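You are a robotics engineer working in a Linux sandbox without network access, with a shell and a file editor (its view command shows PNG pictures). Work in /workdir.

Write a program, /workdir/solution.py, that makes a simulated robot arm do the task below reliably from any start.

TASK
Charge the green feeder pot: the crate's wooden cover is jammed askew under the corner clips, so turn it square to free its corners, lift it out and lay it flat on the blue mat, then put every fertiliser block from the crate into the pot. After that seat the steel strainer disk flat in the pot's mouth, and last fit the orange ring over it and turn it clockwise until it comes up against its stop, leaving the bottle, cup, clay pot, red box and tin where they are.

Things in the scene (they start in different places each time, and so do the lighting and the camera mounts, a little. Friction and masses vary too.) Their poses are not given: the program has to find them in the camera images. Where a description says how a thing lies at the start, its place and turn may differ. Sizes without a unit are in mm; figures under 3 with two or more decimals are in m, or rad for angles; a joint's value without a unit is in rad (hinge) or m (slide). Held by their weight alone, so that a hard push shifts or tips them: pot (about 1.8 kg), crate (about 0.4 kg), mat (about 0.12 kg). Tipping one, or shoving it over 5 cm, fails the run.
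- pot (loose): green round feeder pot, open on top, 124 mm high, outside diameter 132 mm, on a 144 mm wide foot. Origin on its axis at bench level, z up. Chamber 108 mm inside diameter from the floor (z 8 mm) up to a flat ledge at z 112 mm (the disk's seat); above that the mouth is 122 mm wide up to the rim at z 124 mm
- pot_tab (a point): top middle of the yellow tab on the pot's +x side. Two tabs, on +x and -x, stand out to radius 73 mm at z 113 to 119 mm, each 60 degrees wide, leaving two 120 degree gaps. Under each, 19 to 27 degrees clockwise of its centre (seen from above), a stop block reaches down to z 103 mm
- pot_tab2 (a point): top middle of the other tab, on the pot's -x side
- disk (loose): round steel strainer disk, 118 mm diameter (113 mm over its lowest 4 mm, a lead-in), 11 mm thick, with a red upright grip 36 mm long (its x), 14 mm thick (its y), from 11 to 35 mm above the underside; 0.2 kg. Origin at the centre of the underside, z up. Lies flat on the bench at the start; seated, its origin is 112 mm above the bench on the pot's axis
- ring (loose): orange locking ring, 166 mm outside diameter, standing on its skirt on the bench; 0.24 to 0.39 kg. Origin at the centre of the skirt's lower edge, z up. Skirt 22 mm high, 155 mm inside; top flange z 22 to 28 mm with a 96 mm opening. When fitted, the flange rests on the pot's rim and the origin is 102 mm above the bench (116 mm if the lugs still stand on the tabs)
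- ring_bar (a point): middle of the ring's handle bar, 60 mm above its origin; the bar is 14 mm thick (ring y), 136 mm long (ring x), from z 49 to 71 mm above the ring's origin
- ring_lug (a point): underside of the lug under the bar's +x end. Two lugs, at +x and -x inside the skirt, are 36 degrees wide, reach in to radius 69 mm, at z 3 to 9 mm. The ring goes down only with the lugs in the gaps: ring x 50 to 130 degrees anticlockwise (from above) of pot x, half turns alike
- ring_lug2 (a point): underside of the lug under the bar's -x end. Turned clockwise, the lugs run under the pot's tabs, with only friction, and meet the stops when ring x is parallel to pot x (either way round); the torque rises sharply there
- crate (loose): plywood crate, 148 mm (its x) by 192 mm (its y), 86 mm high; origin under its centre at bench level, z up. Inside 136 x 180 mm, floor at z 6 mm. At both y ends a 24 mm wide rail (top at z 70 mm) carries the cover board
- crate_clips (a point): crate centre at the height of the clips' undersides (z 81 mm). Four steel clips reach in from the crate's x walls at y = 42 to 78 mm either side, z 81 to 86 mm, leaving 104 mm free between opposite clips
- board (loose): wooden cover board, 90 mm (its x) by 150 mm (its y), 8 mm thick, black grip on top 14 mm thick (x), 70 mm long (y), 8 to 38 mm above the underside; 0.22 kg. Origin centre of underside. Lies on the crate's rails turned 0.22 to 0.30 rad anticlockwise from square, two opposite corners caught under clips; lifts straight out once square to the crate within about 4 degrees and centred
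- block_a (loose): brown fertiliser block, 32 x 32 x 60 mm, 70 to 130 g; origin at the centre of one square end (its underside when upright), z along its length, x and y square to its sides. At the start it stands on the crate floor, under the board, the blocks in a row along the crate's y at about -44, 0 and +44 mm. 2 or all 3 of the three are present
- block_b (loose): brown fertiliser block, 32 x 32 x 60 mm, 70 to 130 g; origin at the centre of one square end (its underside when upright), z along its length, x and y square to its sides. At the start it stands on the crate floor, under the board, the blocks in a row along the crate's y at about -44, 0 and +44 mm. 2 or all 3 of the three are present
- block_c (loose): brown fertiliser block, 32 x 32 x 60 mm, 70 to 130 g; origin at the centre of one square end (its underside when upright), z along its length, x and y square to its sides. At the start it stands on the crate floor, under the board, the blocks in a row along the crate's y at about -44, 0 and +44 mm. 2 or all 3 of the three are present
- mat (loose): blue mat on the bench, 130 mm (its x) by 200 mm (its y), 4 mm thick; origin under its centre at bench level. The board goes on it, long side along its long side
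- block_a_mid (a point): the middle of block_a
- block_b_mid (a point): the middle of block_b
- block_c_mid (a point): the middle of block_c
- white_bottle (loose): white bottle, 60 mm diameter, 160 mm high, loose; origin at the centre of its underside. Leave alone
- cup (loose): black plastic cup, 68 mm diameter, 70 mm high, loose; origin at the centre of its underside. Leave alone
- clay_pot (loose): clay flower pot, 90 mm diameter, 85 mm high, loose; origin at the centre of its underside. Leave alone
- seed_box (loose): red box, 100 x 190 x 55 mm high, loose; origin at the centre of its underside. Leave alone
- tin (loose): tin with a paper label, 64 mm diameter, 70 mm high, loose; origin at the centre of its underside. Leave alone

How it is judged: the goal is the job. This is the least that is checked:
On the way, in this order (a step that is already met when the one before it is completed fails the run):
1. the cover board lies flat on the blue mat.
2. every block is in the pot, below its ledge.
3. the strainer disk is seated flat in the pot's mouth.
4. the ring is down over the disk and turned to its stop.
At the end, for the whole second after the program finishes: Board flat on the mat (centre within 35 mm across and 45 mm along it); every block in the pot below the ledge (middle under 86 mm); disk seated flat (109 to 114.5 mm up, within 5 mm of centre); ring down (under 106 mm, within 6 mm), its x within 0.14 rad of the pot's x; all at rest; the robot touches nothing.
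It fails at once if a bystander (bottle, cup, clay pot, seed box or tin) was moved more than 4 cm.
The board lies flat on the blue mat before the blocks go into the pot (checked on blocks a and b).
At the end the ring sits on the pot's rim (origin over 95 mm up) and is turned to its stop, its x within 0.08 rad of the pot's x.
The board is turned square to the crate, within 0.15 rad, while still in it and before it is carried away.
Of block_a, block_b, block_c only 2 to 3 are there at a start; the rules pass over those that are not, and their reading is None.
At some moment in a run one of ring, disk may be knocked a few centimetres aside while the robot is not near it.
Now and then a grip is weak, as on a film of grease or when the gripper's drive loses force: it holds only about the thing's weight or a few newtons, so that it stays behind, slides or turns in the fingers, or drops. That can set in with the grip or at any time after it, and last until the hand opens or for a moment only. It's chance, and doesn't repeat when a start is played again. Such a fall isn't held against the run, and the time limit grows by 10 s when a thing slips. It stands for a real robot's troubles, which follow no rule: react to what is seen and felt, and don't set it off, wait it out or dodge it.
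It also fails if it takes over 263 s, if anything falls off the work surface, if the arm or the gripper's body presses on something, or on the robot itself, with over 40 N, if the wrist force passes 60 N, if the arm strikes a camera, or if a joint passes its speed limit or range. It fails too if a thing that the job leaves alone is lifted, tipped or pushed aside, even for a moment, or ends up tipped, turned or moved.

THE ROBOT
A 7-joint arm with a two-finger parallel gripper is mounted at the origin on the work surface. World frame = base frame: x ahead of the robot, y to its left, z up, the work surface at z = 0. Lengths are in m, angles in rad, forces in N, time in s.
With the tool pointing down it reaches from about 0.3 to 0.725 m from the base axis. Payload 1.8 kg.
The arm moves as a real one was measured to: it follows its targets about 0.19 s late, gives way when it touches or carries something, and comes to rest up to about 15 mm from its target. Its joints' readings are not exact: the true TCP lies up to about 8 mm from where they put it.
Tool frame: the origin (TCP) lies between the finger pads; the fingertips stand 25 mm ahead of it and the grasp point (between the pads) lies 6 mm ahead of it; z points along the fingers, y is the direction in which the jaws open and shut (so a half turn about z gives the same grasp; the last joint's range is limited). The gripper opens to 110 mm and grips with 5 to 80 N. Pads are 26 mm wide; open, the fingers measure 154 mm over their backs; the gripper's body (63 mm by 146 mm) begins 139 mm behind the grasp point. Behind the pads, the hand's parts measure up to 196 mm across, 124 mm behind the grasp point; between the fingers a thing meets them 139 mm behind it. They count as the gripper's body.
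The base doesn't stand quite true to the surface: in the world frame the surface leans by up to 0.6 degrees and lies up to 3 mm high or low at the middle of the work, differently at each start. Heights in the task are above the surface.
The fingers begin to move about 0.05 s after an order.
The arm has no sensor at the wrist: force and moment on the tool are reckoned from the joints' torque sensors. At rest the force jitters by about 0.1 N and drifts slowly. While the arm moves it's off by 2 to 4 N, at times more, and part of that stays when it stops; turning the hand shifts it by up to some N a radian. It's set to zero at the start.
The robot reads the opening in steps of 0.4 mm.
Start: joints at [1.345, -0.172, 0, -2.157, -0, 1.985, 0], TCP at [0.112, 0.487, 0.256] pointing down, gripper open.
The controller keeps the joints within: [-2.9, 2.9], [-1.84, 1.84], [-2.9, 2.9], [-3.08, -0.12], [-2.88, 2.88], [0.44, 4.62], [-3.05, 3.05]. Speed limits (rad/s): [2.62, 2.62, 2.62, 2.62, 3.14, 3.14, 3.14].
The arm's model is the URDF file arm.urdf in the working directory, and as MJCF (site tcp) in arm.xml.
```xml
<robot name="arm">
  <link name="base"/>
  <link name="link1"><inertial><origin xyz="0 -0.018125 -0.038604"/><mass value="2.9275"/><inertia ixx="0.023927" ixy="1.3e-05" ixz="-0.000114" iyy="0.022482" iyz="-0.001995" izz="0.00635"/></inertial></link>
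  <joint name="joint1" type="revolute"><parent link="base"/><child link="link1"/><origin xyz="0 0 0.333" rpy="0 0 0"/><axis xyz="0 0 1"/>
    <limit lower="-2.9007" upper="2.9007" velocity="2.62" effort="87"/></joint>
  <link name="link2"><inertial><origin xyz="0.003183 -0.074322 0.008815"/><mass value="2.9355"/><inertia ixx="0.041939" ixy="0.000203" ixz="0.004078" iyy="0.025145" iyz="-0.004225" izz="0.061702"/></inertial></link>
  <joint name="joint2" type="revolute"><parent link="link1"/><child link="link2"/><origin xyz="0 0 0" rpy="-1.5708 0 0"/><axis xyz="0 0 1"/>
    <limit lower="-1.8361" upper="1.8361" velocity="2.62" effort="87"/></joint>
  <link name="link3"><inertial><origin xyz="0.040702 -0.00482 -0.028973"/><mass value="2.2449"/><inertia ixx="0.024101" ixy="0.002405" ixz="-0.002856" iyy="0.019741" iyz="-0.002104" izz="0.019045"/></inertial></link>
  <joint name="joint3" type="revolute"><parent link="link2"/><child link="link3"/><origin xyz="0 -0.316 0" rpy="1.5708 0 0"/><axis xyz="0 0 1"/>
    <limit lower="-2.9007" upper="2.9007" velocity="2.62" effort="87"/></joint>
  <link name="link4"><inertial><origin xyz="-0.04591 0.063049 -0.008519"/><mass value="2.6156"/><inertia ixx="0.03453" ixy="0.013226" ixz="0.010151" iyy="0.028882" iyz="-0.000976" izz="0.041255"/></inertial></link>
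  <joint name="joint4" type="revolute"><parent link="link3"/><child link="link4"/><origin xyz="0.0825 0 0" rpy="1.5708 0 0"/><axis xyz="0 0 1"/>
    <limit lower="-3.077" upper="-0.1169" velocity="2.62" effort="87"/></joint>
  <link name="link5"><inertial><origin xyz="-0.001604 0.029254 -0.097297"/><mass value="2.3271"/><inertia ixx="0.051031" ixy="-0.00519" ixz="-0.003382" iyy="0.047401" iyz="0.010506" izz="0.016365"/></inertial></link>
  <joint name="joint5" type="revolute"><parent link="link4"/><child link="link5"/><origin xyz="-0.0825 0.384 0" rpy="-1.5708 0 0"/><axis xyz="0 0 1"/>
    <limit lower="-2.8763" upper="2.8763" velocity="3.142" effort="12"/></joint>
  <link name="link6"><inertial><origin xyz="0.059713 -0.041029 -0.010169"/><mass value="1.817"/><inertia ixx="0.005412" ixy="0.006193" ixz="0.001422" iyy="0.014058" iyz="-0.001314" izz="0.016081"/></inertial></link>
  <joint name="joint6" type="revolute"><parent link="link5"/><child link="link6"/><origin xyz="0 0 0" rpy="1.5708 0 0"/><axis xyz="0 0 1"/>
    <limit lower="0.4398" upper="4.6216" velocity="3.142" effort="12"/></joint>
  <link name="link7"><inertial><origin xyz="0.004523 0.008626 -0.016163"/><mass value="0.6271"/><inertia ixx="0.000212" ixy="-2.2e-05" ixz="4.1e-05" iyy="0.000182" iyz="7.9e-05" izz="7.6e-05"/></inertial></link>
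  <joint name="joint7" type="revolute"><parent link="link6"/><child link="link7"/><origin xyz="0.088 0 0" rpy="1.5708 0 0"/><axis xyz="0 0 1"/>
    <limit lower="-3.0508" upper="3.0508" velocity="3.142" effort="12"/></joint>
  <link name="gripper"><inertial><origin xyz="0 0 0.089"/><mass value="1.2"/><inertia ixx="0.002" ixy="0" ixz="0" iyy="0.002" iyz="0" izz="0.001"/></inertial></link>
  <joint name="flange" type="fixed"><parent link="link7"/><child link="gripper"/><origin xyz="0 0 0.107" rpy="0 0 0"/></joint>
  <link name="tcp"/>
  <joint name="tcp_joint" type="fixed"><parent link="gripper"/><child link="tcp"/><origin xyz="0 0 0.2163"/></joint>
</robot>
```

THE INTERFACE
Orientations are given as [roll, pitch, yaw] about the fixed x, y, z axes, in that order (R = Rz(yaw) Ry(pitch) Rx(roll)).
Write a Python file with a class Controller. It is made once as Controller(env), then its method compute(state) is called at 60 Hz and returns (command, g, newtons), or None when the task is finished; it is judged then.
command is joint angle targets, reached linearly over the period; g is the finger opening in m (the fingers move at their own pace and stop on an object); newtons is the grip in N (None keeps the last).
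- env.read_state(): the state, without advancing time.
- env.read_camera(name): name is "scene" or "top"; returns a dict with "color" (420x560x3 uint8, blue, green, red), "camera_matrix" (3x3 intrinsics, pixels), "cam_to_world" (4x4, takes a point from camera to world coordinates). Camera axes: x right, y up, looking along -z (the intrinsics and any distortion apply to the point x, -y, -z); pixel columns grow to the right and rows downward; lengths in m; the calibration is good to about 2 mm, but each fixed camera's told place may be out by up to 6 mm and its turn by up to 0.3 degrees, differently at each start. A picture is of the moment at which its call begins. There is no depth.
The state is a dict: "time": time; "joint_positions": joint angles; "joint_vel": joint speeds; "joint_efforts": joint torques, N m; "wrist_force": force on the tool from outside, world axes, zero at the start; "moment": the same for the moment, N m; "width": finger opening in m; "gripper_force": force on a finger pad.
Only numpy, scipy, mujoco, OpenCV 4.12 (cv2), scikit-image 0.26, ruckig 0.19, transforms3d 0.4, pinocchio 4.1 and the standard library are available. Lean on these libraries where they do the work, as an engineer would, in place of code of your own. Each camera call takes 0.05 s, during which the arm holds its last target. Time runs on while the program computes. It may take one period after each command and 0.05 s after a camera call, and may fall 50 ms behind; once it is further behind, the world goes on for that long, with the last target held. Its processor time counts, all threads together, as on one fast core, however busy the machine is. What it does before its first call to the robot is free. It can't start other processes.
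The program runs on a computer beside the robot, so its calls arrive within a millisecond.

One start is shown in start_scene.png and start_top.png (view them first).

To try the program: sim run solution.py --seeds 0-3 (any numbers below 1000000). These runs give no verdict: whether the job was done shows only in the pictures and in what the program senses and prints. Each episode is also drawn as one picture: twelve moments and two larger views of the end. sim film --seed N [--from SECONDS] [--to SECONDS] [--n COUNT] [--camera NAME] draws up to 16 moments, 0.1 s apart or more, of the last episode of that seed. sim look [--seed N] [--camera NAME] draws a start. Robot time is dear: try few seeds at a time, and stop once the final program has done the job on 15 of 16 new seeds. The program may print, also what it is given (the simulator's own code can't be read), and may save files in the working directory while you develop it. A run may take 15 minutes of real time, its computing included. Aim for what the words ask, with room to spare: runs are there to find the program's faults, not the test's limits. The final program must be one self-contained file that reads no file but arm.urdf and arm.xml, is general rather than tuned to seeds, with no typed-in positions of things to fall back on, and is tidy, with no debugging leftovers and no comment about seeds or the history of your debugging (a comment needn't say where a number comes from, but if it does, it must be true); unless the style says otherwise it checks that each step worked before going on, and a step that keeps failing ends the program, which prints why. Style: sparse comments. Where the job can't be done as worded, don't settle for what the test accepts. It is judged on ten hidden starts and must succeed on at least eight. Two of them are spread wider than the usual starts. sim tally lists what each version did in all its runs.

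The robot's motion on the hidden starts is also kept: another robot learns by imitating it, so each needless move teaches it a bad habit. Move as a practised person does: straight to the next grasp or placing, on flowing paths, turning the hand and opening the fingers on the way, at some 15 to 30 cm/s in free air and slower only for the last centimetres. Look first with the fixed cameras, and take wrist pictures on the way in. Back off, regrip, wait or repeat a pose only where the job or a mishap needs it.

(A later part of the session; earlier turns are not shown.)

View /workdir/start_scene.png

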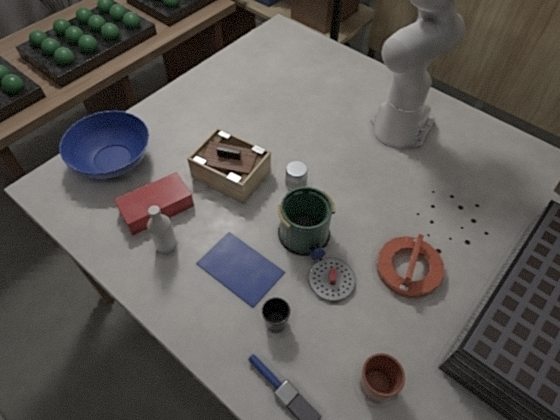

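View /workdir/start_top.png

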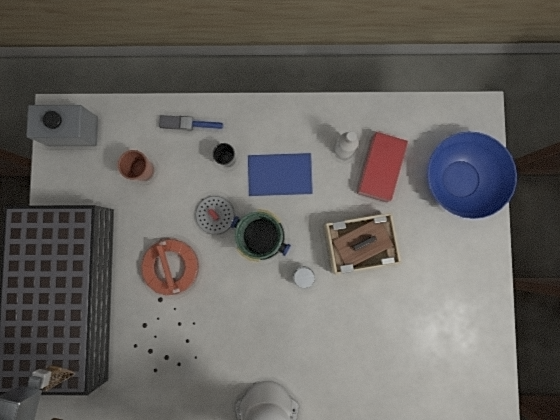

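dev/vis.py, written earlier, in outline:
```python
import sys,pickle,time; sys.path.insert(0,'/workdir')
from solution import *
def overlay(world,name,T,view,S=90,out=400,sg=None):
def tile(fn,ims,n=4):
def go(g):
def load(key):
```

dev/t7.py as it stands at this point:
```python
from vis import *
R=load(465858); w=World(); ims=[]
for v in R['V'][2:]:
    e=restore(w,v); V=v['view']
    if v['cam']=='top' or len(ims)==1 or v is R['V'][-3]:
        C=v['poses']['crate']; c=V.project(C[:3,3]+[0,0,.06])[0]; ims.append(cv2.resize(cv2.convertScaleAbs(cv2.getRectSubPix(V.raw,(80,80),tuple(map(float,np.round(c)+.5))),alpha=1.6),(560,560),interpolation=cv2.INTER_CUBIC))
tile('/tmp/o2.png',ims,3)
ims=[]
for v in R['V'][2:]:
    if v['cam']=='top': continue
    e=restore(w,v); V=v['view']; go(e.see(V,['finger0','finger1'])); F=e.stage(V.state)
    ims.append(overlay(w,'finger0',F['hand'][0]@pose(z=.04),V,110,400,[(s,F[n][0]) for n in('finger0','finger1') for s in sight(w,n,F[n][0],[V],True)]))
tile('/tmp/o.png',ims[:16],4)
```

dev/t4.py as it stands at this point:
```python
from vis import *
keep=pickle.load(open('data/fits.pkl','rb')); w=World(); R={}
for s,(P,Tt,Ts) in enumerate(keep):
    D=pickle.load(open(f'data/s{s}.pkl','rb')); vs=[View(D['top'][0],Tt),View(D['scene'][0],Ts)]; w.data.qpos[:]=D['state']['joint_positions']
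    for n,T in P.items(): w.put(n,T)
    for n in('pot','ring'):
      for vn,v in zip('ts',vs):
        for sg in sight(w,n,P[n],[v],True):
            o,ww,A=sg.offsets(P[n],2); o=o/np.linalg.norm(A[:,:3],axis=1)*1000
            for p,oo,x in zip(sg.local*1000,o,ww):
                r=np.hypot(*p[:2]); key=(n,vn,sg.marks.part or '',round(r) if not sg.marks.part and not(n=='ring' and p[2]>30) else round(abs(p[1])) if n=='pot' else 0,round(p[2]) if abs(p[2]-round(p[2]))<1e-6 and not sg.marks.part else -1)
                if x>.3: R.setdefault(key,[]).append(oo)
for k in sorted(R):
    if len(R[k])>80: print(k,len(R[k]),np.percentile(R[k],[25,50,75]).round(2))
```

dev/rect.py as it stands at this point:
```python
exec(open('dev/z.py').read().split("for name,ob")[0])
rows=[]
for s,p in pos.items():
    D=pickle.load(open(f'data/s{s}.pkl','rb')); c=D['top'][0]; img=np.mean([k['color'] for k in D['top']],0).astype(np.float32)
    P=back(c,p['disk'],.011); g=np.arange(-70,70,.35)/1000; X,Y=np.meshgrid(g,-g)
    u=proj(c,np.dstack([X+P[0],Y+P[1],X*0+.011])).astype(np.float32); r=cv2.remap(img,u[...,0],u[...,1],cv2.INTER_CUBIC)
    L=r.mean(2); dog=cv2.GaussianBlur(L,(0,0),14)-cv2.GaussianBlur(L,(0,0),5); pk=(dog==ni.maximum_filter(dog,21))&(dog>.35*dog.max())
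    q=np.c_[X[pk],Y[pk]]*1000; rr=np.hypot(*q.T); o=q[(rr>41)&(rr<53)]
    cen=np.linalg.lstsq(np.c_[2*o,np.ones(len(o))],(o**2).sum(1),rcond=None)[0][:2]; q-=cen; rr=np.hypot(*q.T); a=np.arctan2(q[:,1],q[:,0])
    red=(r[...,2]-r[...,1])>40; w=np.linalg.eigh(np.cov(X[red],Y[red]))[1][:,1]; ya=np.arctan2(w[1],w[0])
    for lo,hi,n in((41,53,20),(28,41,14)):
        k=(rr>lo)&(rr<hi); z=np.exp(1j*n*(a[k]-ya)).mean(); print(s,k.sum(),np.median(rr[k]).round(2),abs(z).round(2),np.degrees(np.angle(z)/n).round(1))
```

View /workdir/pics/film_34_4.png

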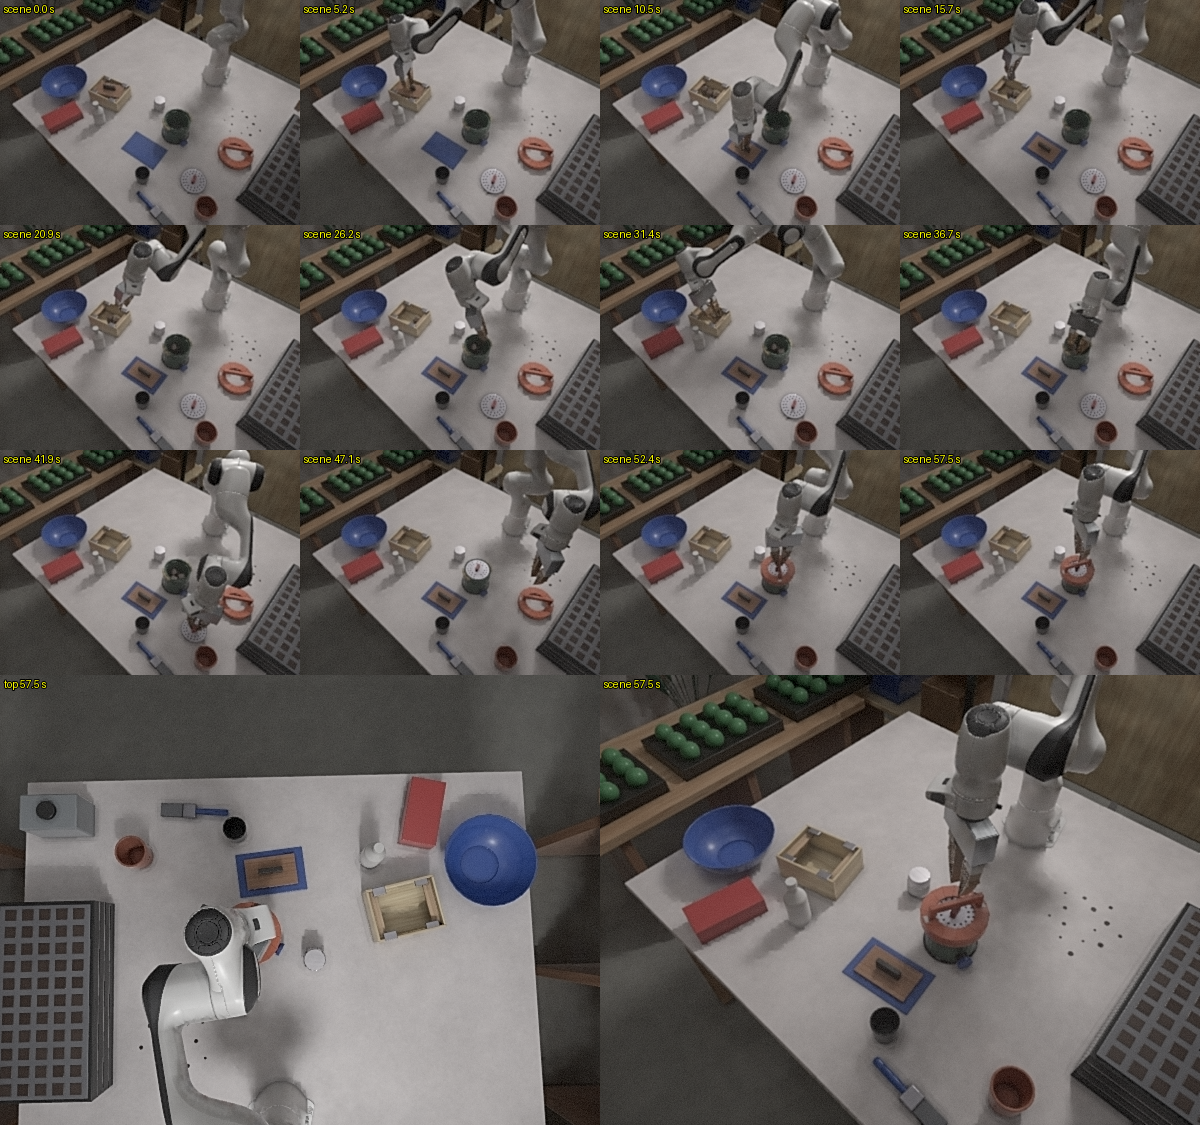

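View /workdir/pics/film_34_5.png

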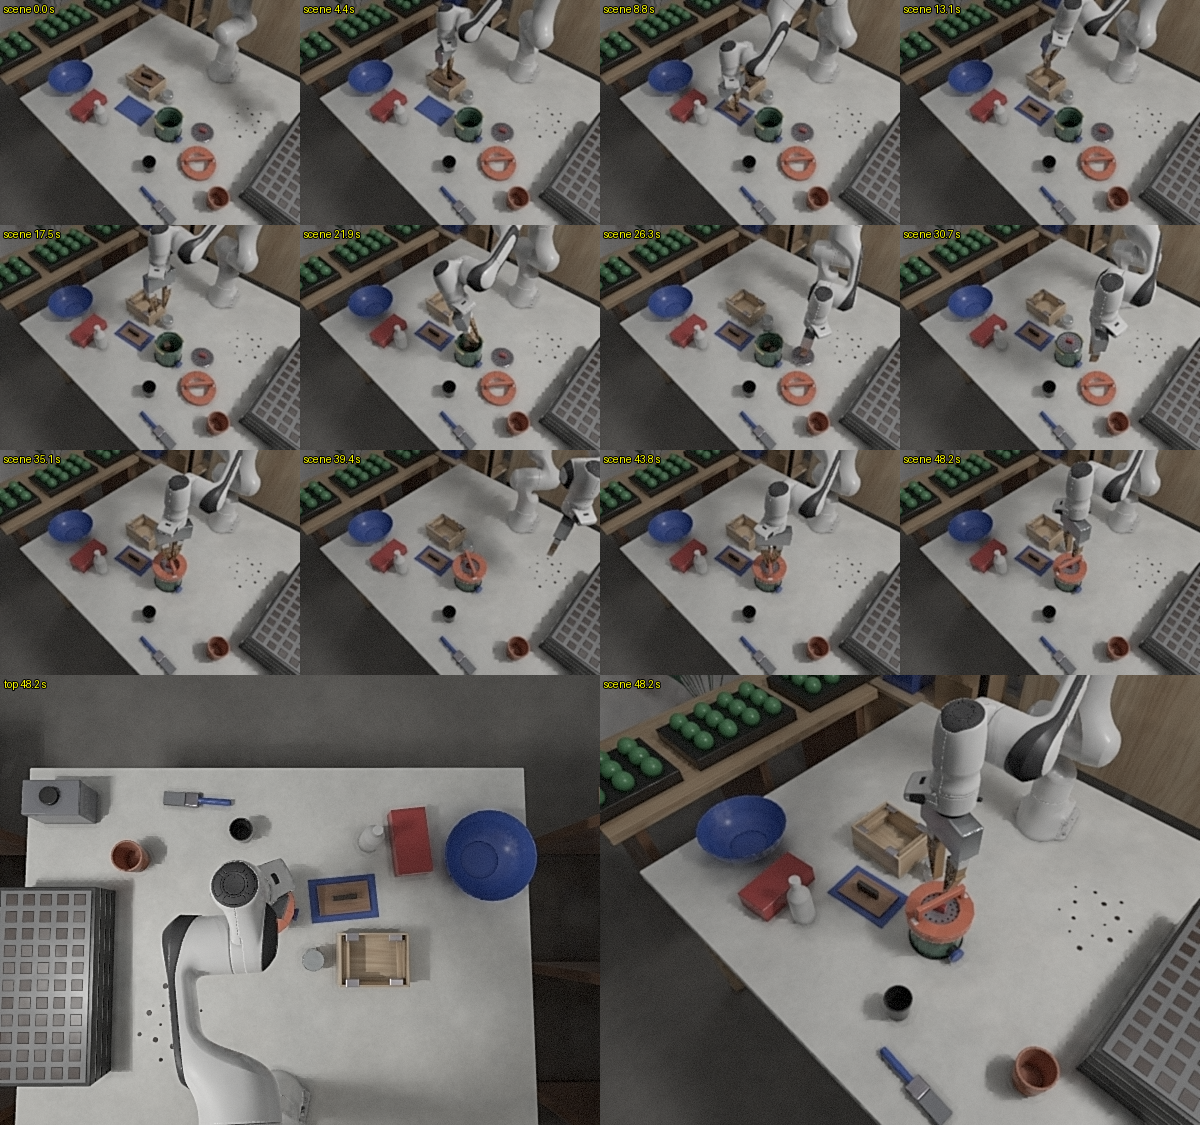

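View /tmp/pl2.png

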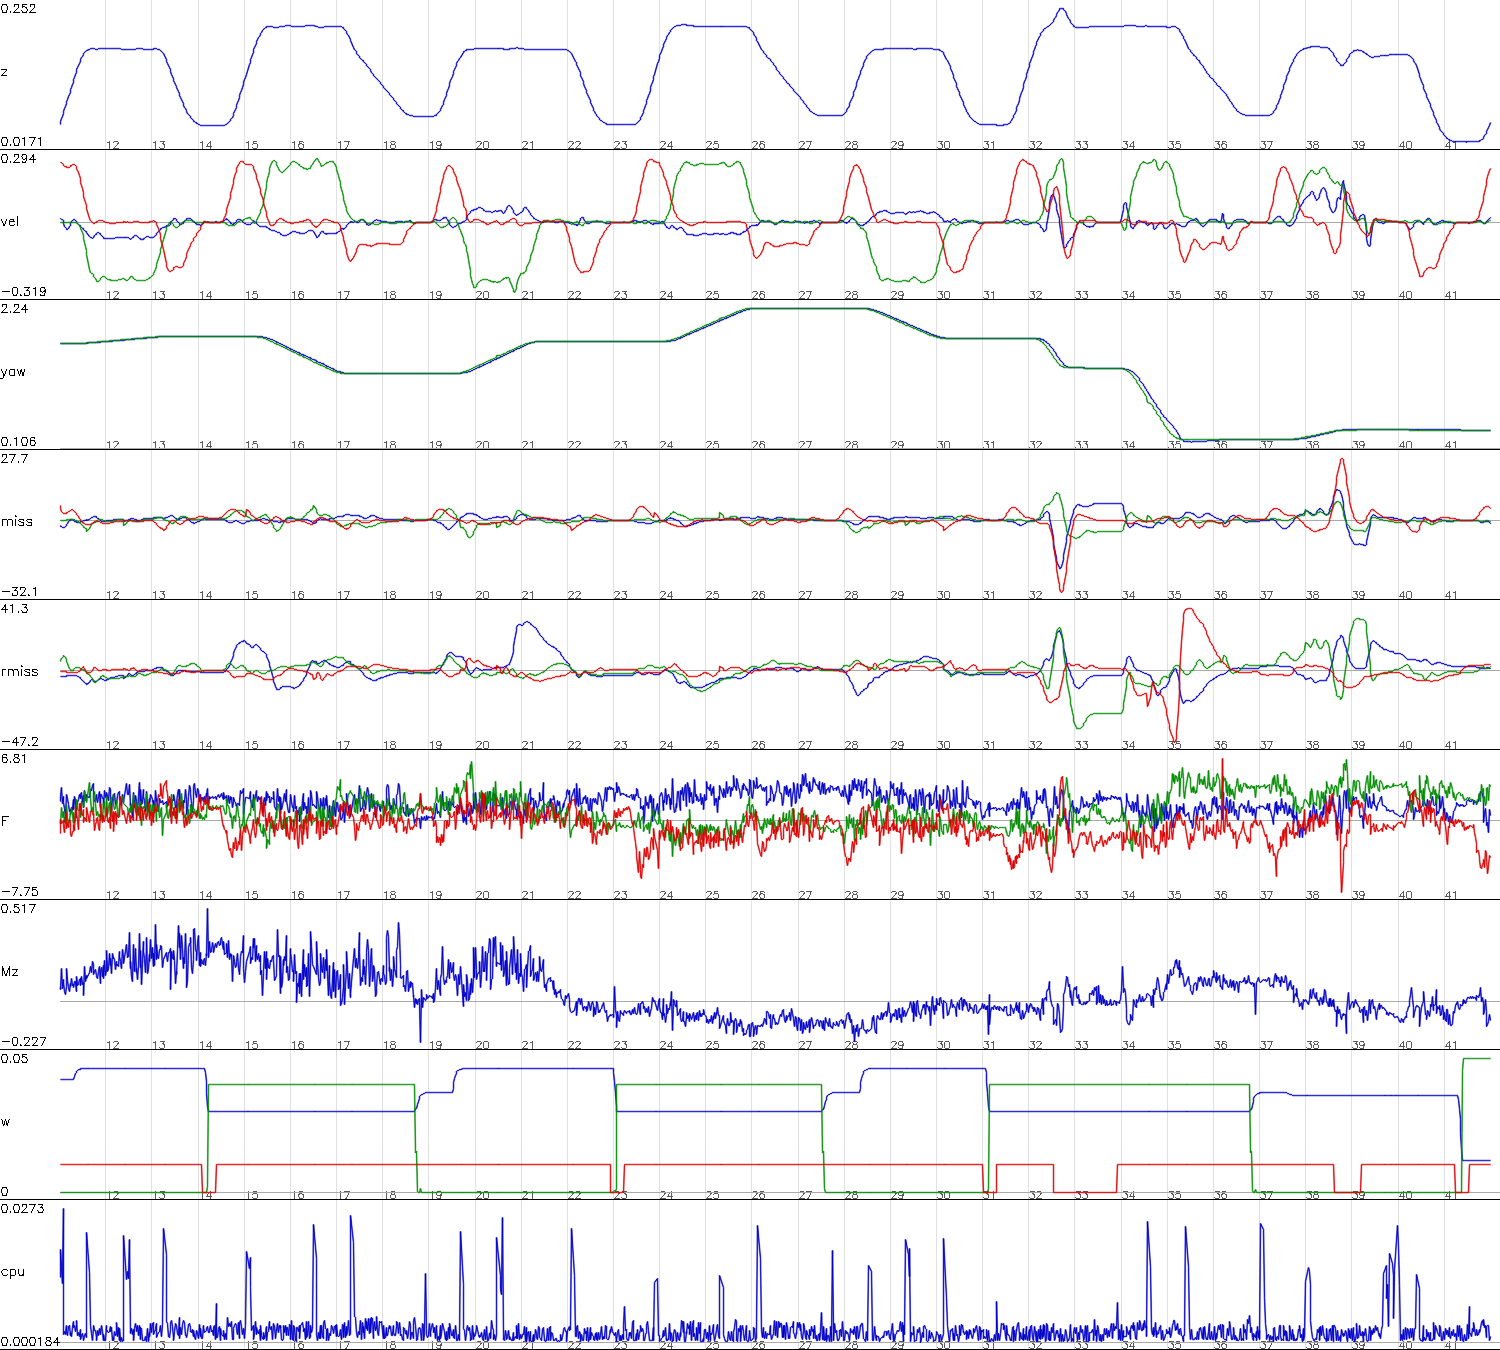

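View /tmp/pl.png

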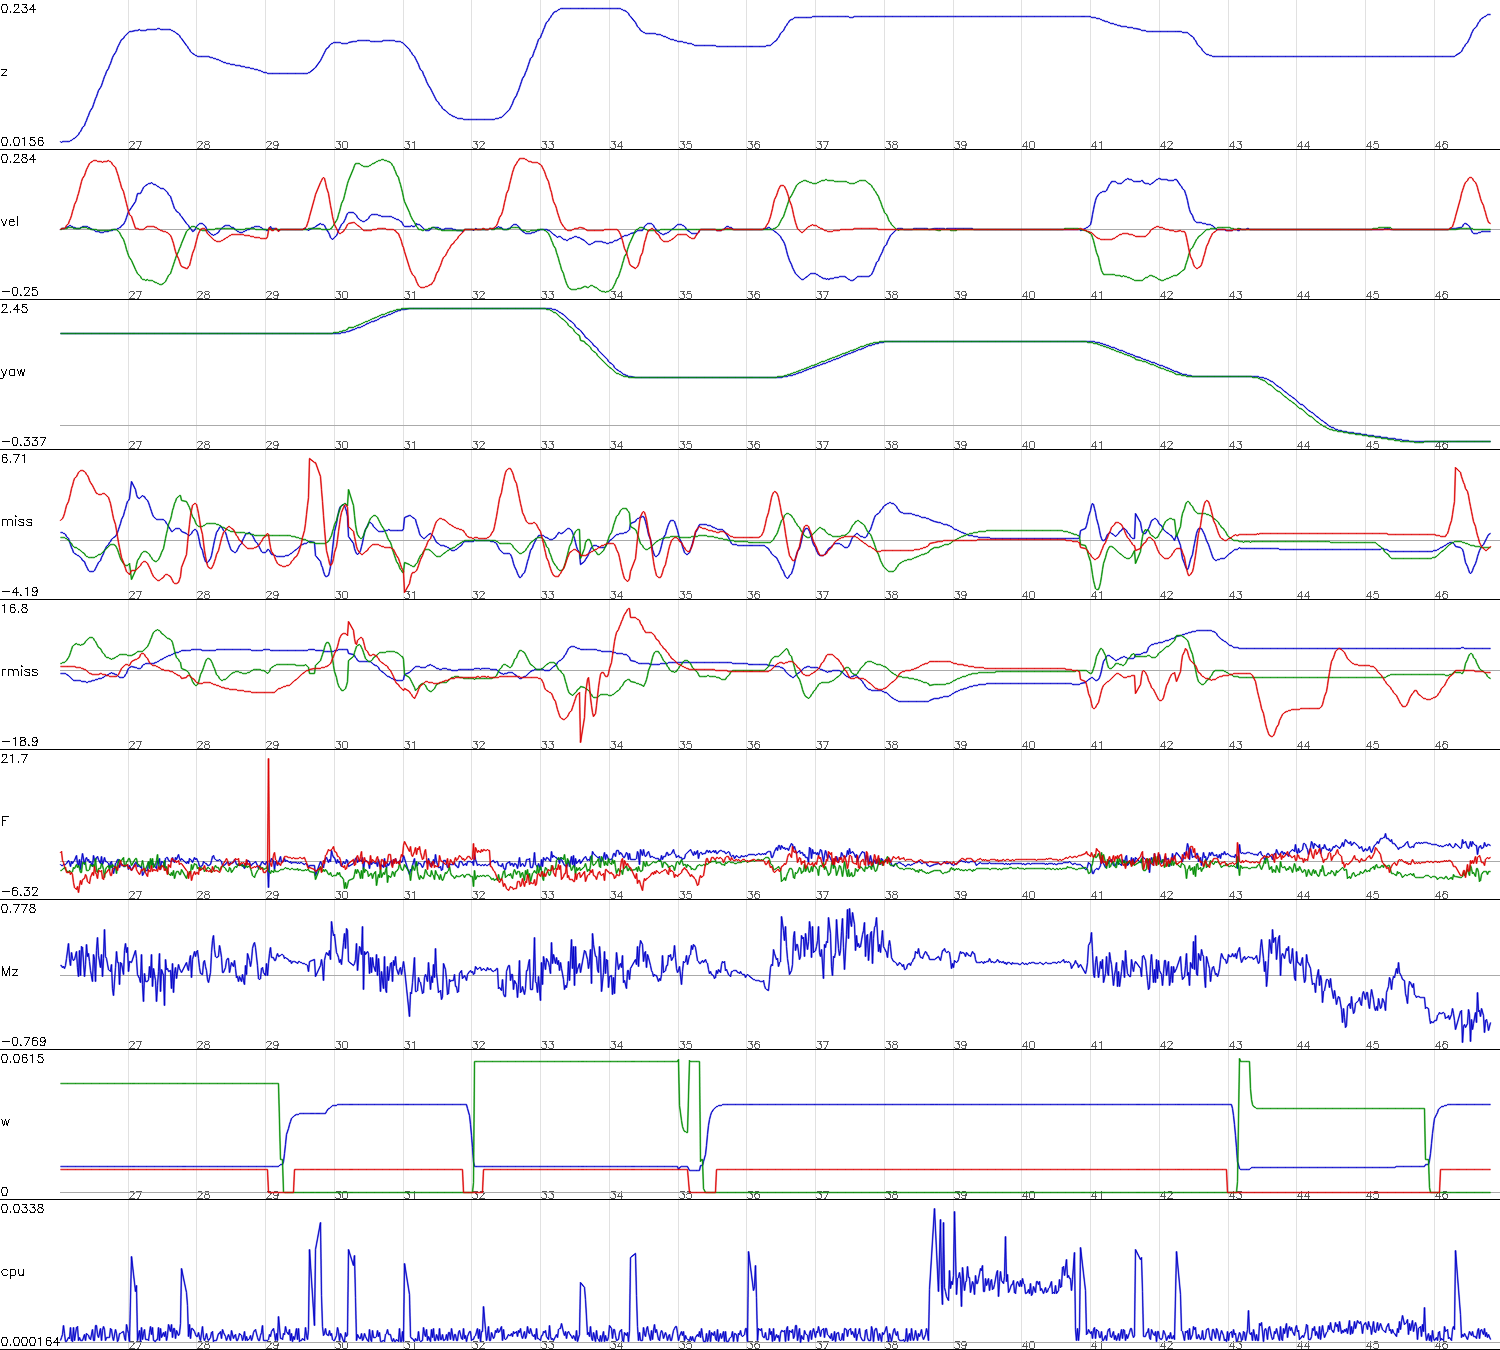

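```bash
cd /workdir; cat > dev/t8.py <<'E'
from vis import *
w=World(); ims=[]
for key,times in((494268,(10.7,10.8,12.3,15,20.3,23.8)),(474283,(9.3,9.4,10,12.7,17.2)),(484414,(9.7,9.8,10.9,13.5,17.9))):
  R=load(key); used=[]
  for t in times:
    v=min((v for v in R['V'] if not any(v is u for u in used)),key=lambda v:abs(v['state']['time']-t)); used.append(v); e=restore(w,v); V=v['view']; sg=[]
    for n in v['poses']:
        if n.startswith('block') and n!=e.held: sg+=[(s,v['poses'][n]) for s in sight(w,n,v['poses'][n],[V],False)]
    C=v['poses']['crate']; im=overlay(w,'crate',C@pose(z=.02),V,70,400,sg or [(s,C) for s in sight(w,'crate',C,[V])][:1]); cv2.putText(im,f"{key} {v['cam']} {v['state']['time']:.1f}",(3,14),0,.5,(0,0,255)); ims.append(im)
tile('/tmp/o.png',ims)
for l in load(494268)['L']:
    if (32.1<l['time']<32.8 or 38.2<l['time']<38.9) and round(l['time']*60)%4==0: print(round(l['time'],2),l['joint_positions'],l['cmd']-l['joint_positions'],l['plan'])
E
python dev/t8.py
cat > dev/t9.py <<'E'
from vis import *
import glob
keep=pickle.load(open('data/fits.pkl','rb'))
for s,(P,_,_) in enumerate(keep):
    D=pickle.load(open(f'data/s{s}.pkl','rb')); v=View(D['top'][0],keep[s][1],None); o=[]
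    for n,(ch,lv,h,i,ou,_,_) in PATCHES.items():
        if n in P:
            g=grid(.09,.002); r=np.linalg.norm(g,axis=1)*1000; g=g[(r>=i)&(r<=ou)]; x=v.sample(ch,v.project(g+P[n][:3,3]+Z*(h/1000 if n!='board' else .008))[0][None])
            o.append(f'{n} {np.percentile(x,40):.3f}/{lv}')
    print(s,*o)
E
python dev/t9.py
```

View /tmp/o.png

```text
0 mat 0.440/0.15 crate 0.196/0.04 pot 0.057/0.03 ring 0.471/0.25 disk 0.248/0.15 board 0.141/0.06
1 mat 0.463/0.15 crate 0.210/0.04 pot 0.075/0.03 ring 0.415/0.25 disk 0.346/0.15 board 0.140/0.06
2 mat 0.380/0.15 crate 0.209/0.04 pot 0.052/0.03 ring 0.355/0.25 disk 0.246/0.15 board 0.137/0.06
3 mat 0.383/0.15 crate 0.168/0.04 pot 0.060/0.03 ring 0.446/0.25 disk 0.228/0.15 board 0.110/0.06
4 mat 0.387/0.15 crate 0.196/0.04 pot 0.065/0.03 ring 0.408/0.25 disk 0.221/0.15 board 0.117/0.06
5 mat 0.396/0.15 crate 0.188/0.04 pot 0.064/0.03 ring 0.419/0.25 disk 0.221/0.15 board 0.116/0.06
6 mat 0.293/0.15 crate 0.172/0.04 pot 0.040/0.03 ring 0.447/0.25 disk 0.222/0.15 board 0.110/0.06
7 mat 0.408/0.15 crate 0.164/0.04 pot 0.047/0.03 ring 0.413/0.25 disk 0.306/0.15 board 0.102/0.06
8 mat 0.369/0.15 crate 0.174/0.04 pot 0.053/0.03 ring 0.361/0.25 disk 0.261/0.15 board 0.126/0.06
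9 mat 0.386/0.15 crate 0.183/0.04 pot 0.060/0.03 ring 0.419/0.25 disk 0.220/0.15 board 0.123/0.06
10 mat 0.436/0.15 crate 0.206/0.04 pot 0.059/0.03 ring 0.321/0.25 disk 0.253/0.15 board 0.142/0.06
11 mat 0.449/0.15 crate 0.190/0.04 pot 0.048/0.03 ring 0.326/0.25 disk 0.256/0.15 board 0.133/0.06
12 mat 0.441/0.15 crate 0.213/0.04 pot 0.061/0.03 ring 0.422/0.25 disk 0.226/0.15 board 0.152/0.06
13 mat 0.344/0.15 crate 0.169/0.04 pot 0.049/0.03 ring 0.355/0.25 disk 0.186/0.15 board 0.111/0.06
14 mat 0.370/0.15 crate 0.162/0.04 pot 0.049/0.03 ring 0.407/0.25 disk 0.276/0.15 board 0.112/0.06
15 mat 0.360/0.15 crate 0.162/0.04 pot 0.051/0.03 ring 0.361/0.25 disk 0.199/0.15 board 0.113/0.06
16 mat 0.439/0.15 crate 0.228/0.04 pot 0.064/0.03 ring 0.426/0.25 disk 0.285/0.15 board 0.170/0.06
17 mat 0.322/0.15 crate 0.147/0.04 pot 0.037/0.03 ring 0.365/0.25 disk 0.217/0.15 board 0.094/0.06
18 mat 0.407/0.15 crate 0.197/0.04 pot 0.051/0.03 ring 0.442/0.25 disk 0.226/0.15 board 0.121/0.06
19 mat 0.364/0.15 crate 0.192/0.04 pot 0.051/0.03 ring 0.379/0.25 disk 0.230/0.15 board 0.119/0.06
20 mat 0.420/0.15 crate 0.124/0.04 pot 0.049/0.03 ring 0.393/0.25 disk 0.252/0.15 board 0.094/0.06
21 mat 0.297/0.15 crate 0.187/0.04 pot 0.045/0.03 ring 0.346/0.25 disk 0.192/0.15 board 0.126/0.06
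22 mat 0.439/0.15 crate 0.166/0.04 pot 0.054/0.03 ring 0.421/0.25 disk 0.245/0.15 board 0.120/0.06
23 mat 0.413/0.15 crate 0.175/0.04 pot 0.066/0.03 ring 0.423/0.25 disk 0.203/0.15 board 0.108/0.06
Traceback (most recent call last):
  File "/workdir/dev/t8.py", line 6, in <module>
    v=min((v for v in R['V'] if not any(v is u for u in used)),key=lambda v:abs(v['state']['time']-t)); used.append(v); e=restore(w,v); V=v['view']; sg=[]
                                                                                                                          ~~~~~~~^^^^^
  File "/workdir/dev/vis.py", line 27, in restore
    e=HandEye(KIN,w,np.zeros(6)); e.x,e.P,e.held,e.grip=[a.copy() if hasattr(a,'copy') else a for a in v['eye']]; e.place=e.frames(v['state'])['hand'][0][:3,3]; e.stage(v['state']); return e
                                                                                                                          ~~~~~~~~~~~~~~~~~~~~^^^^^^^^
KeyError: 'hand'
```

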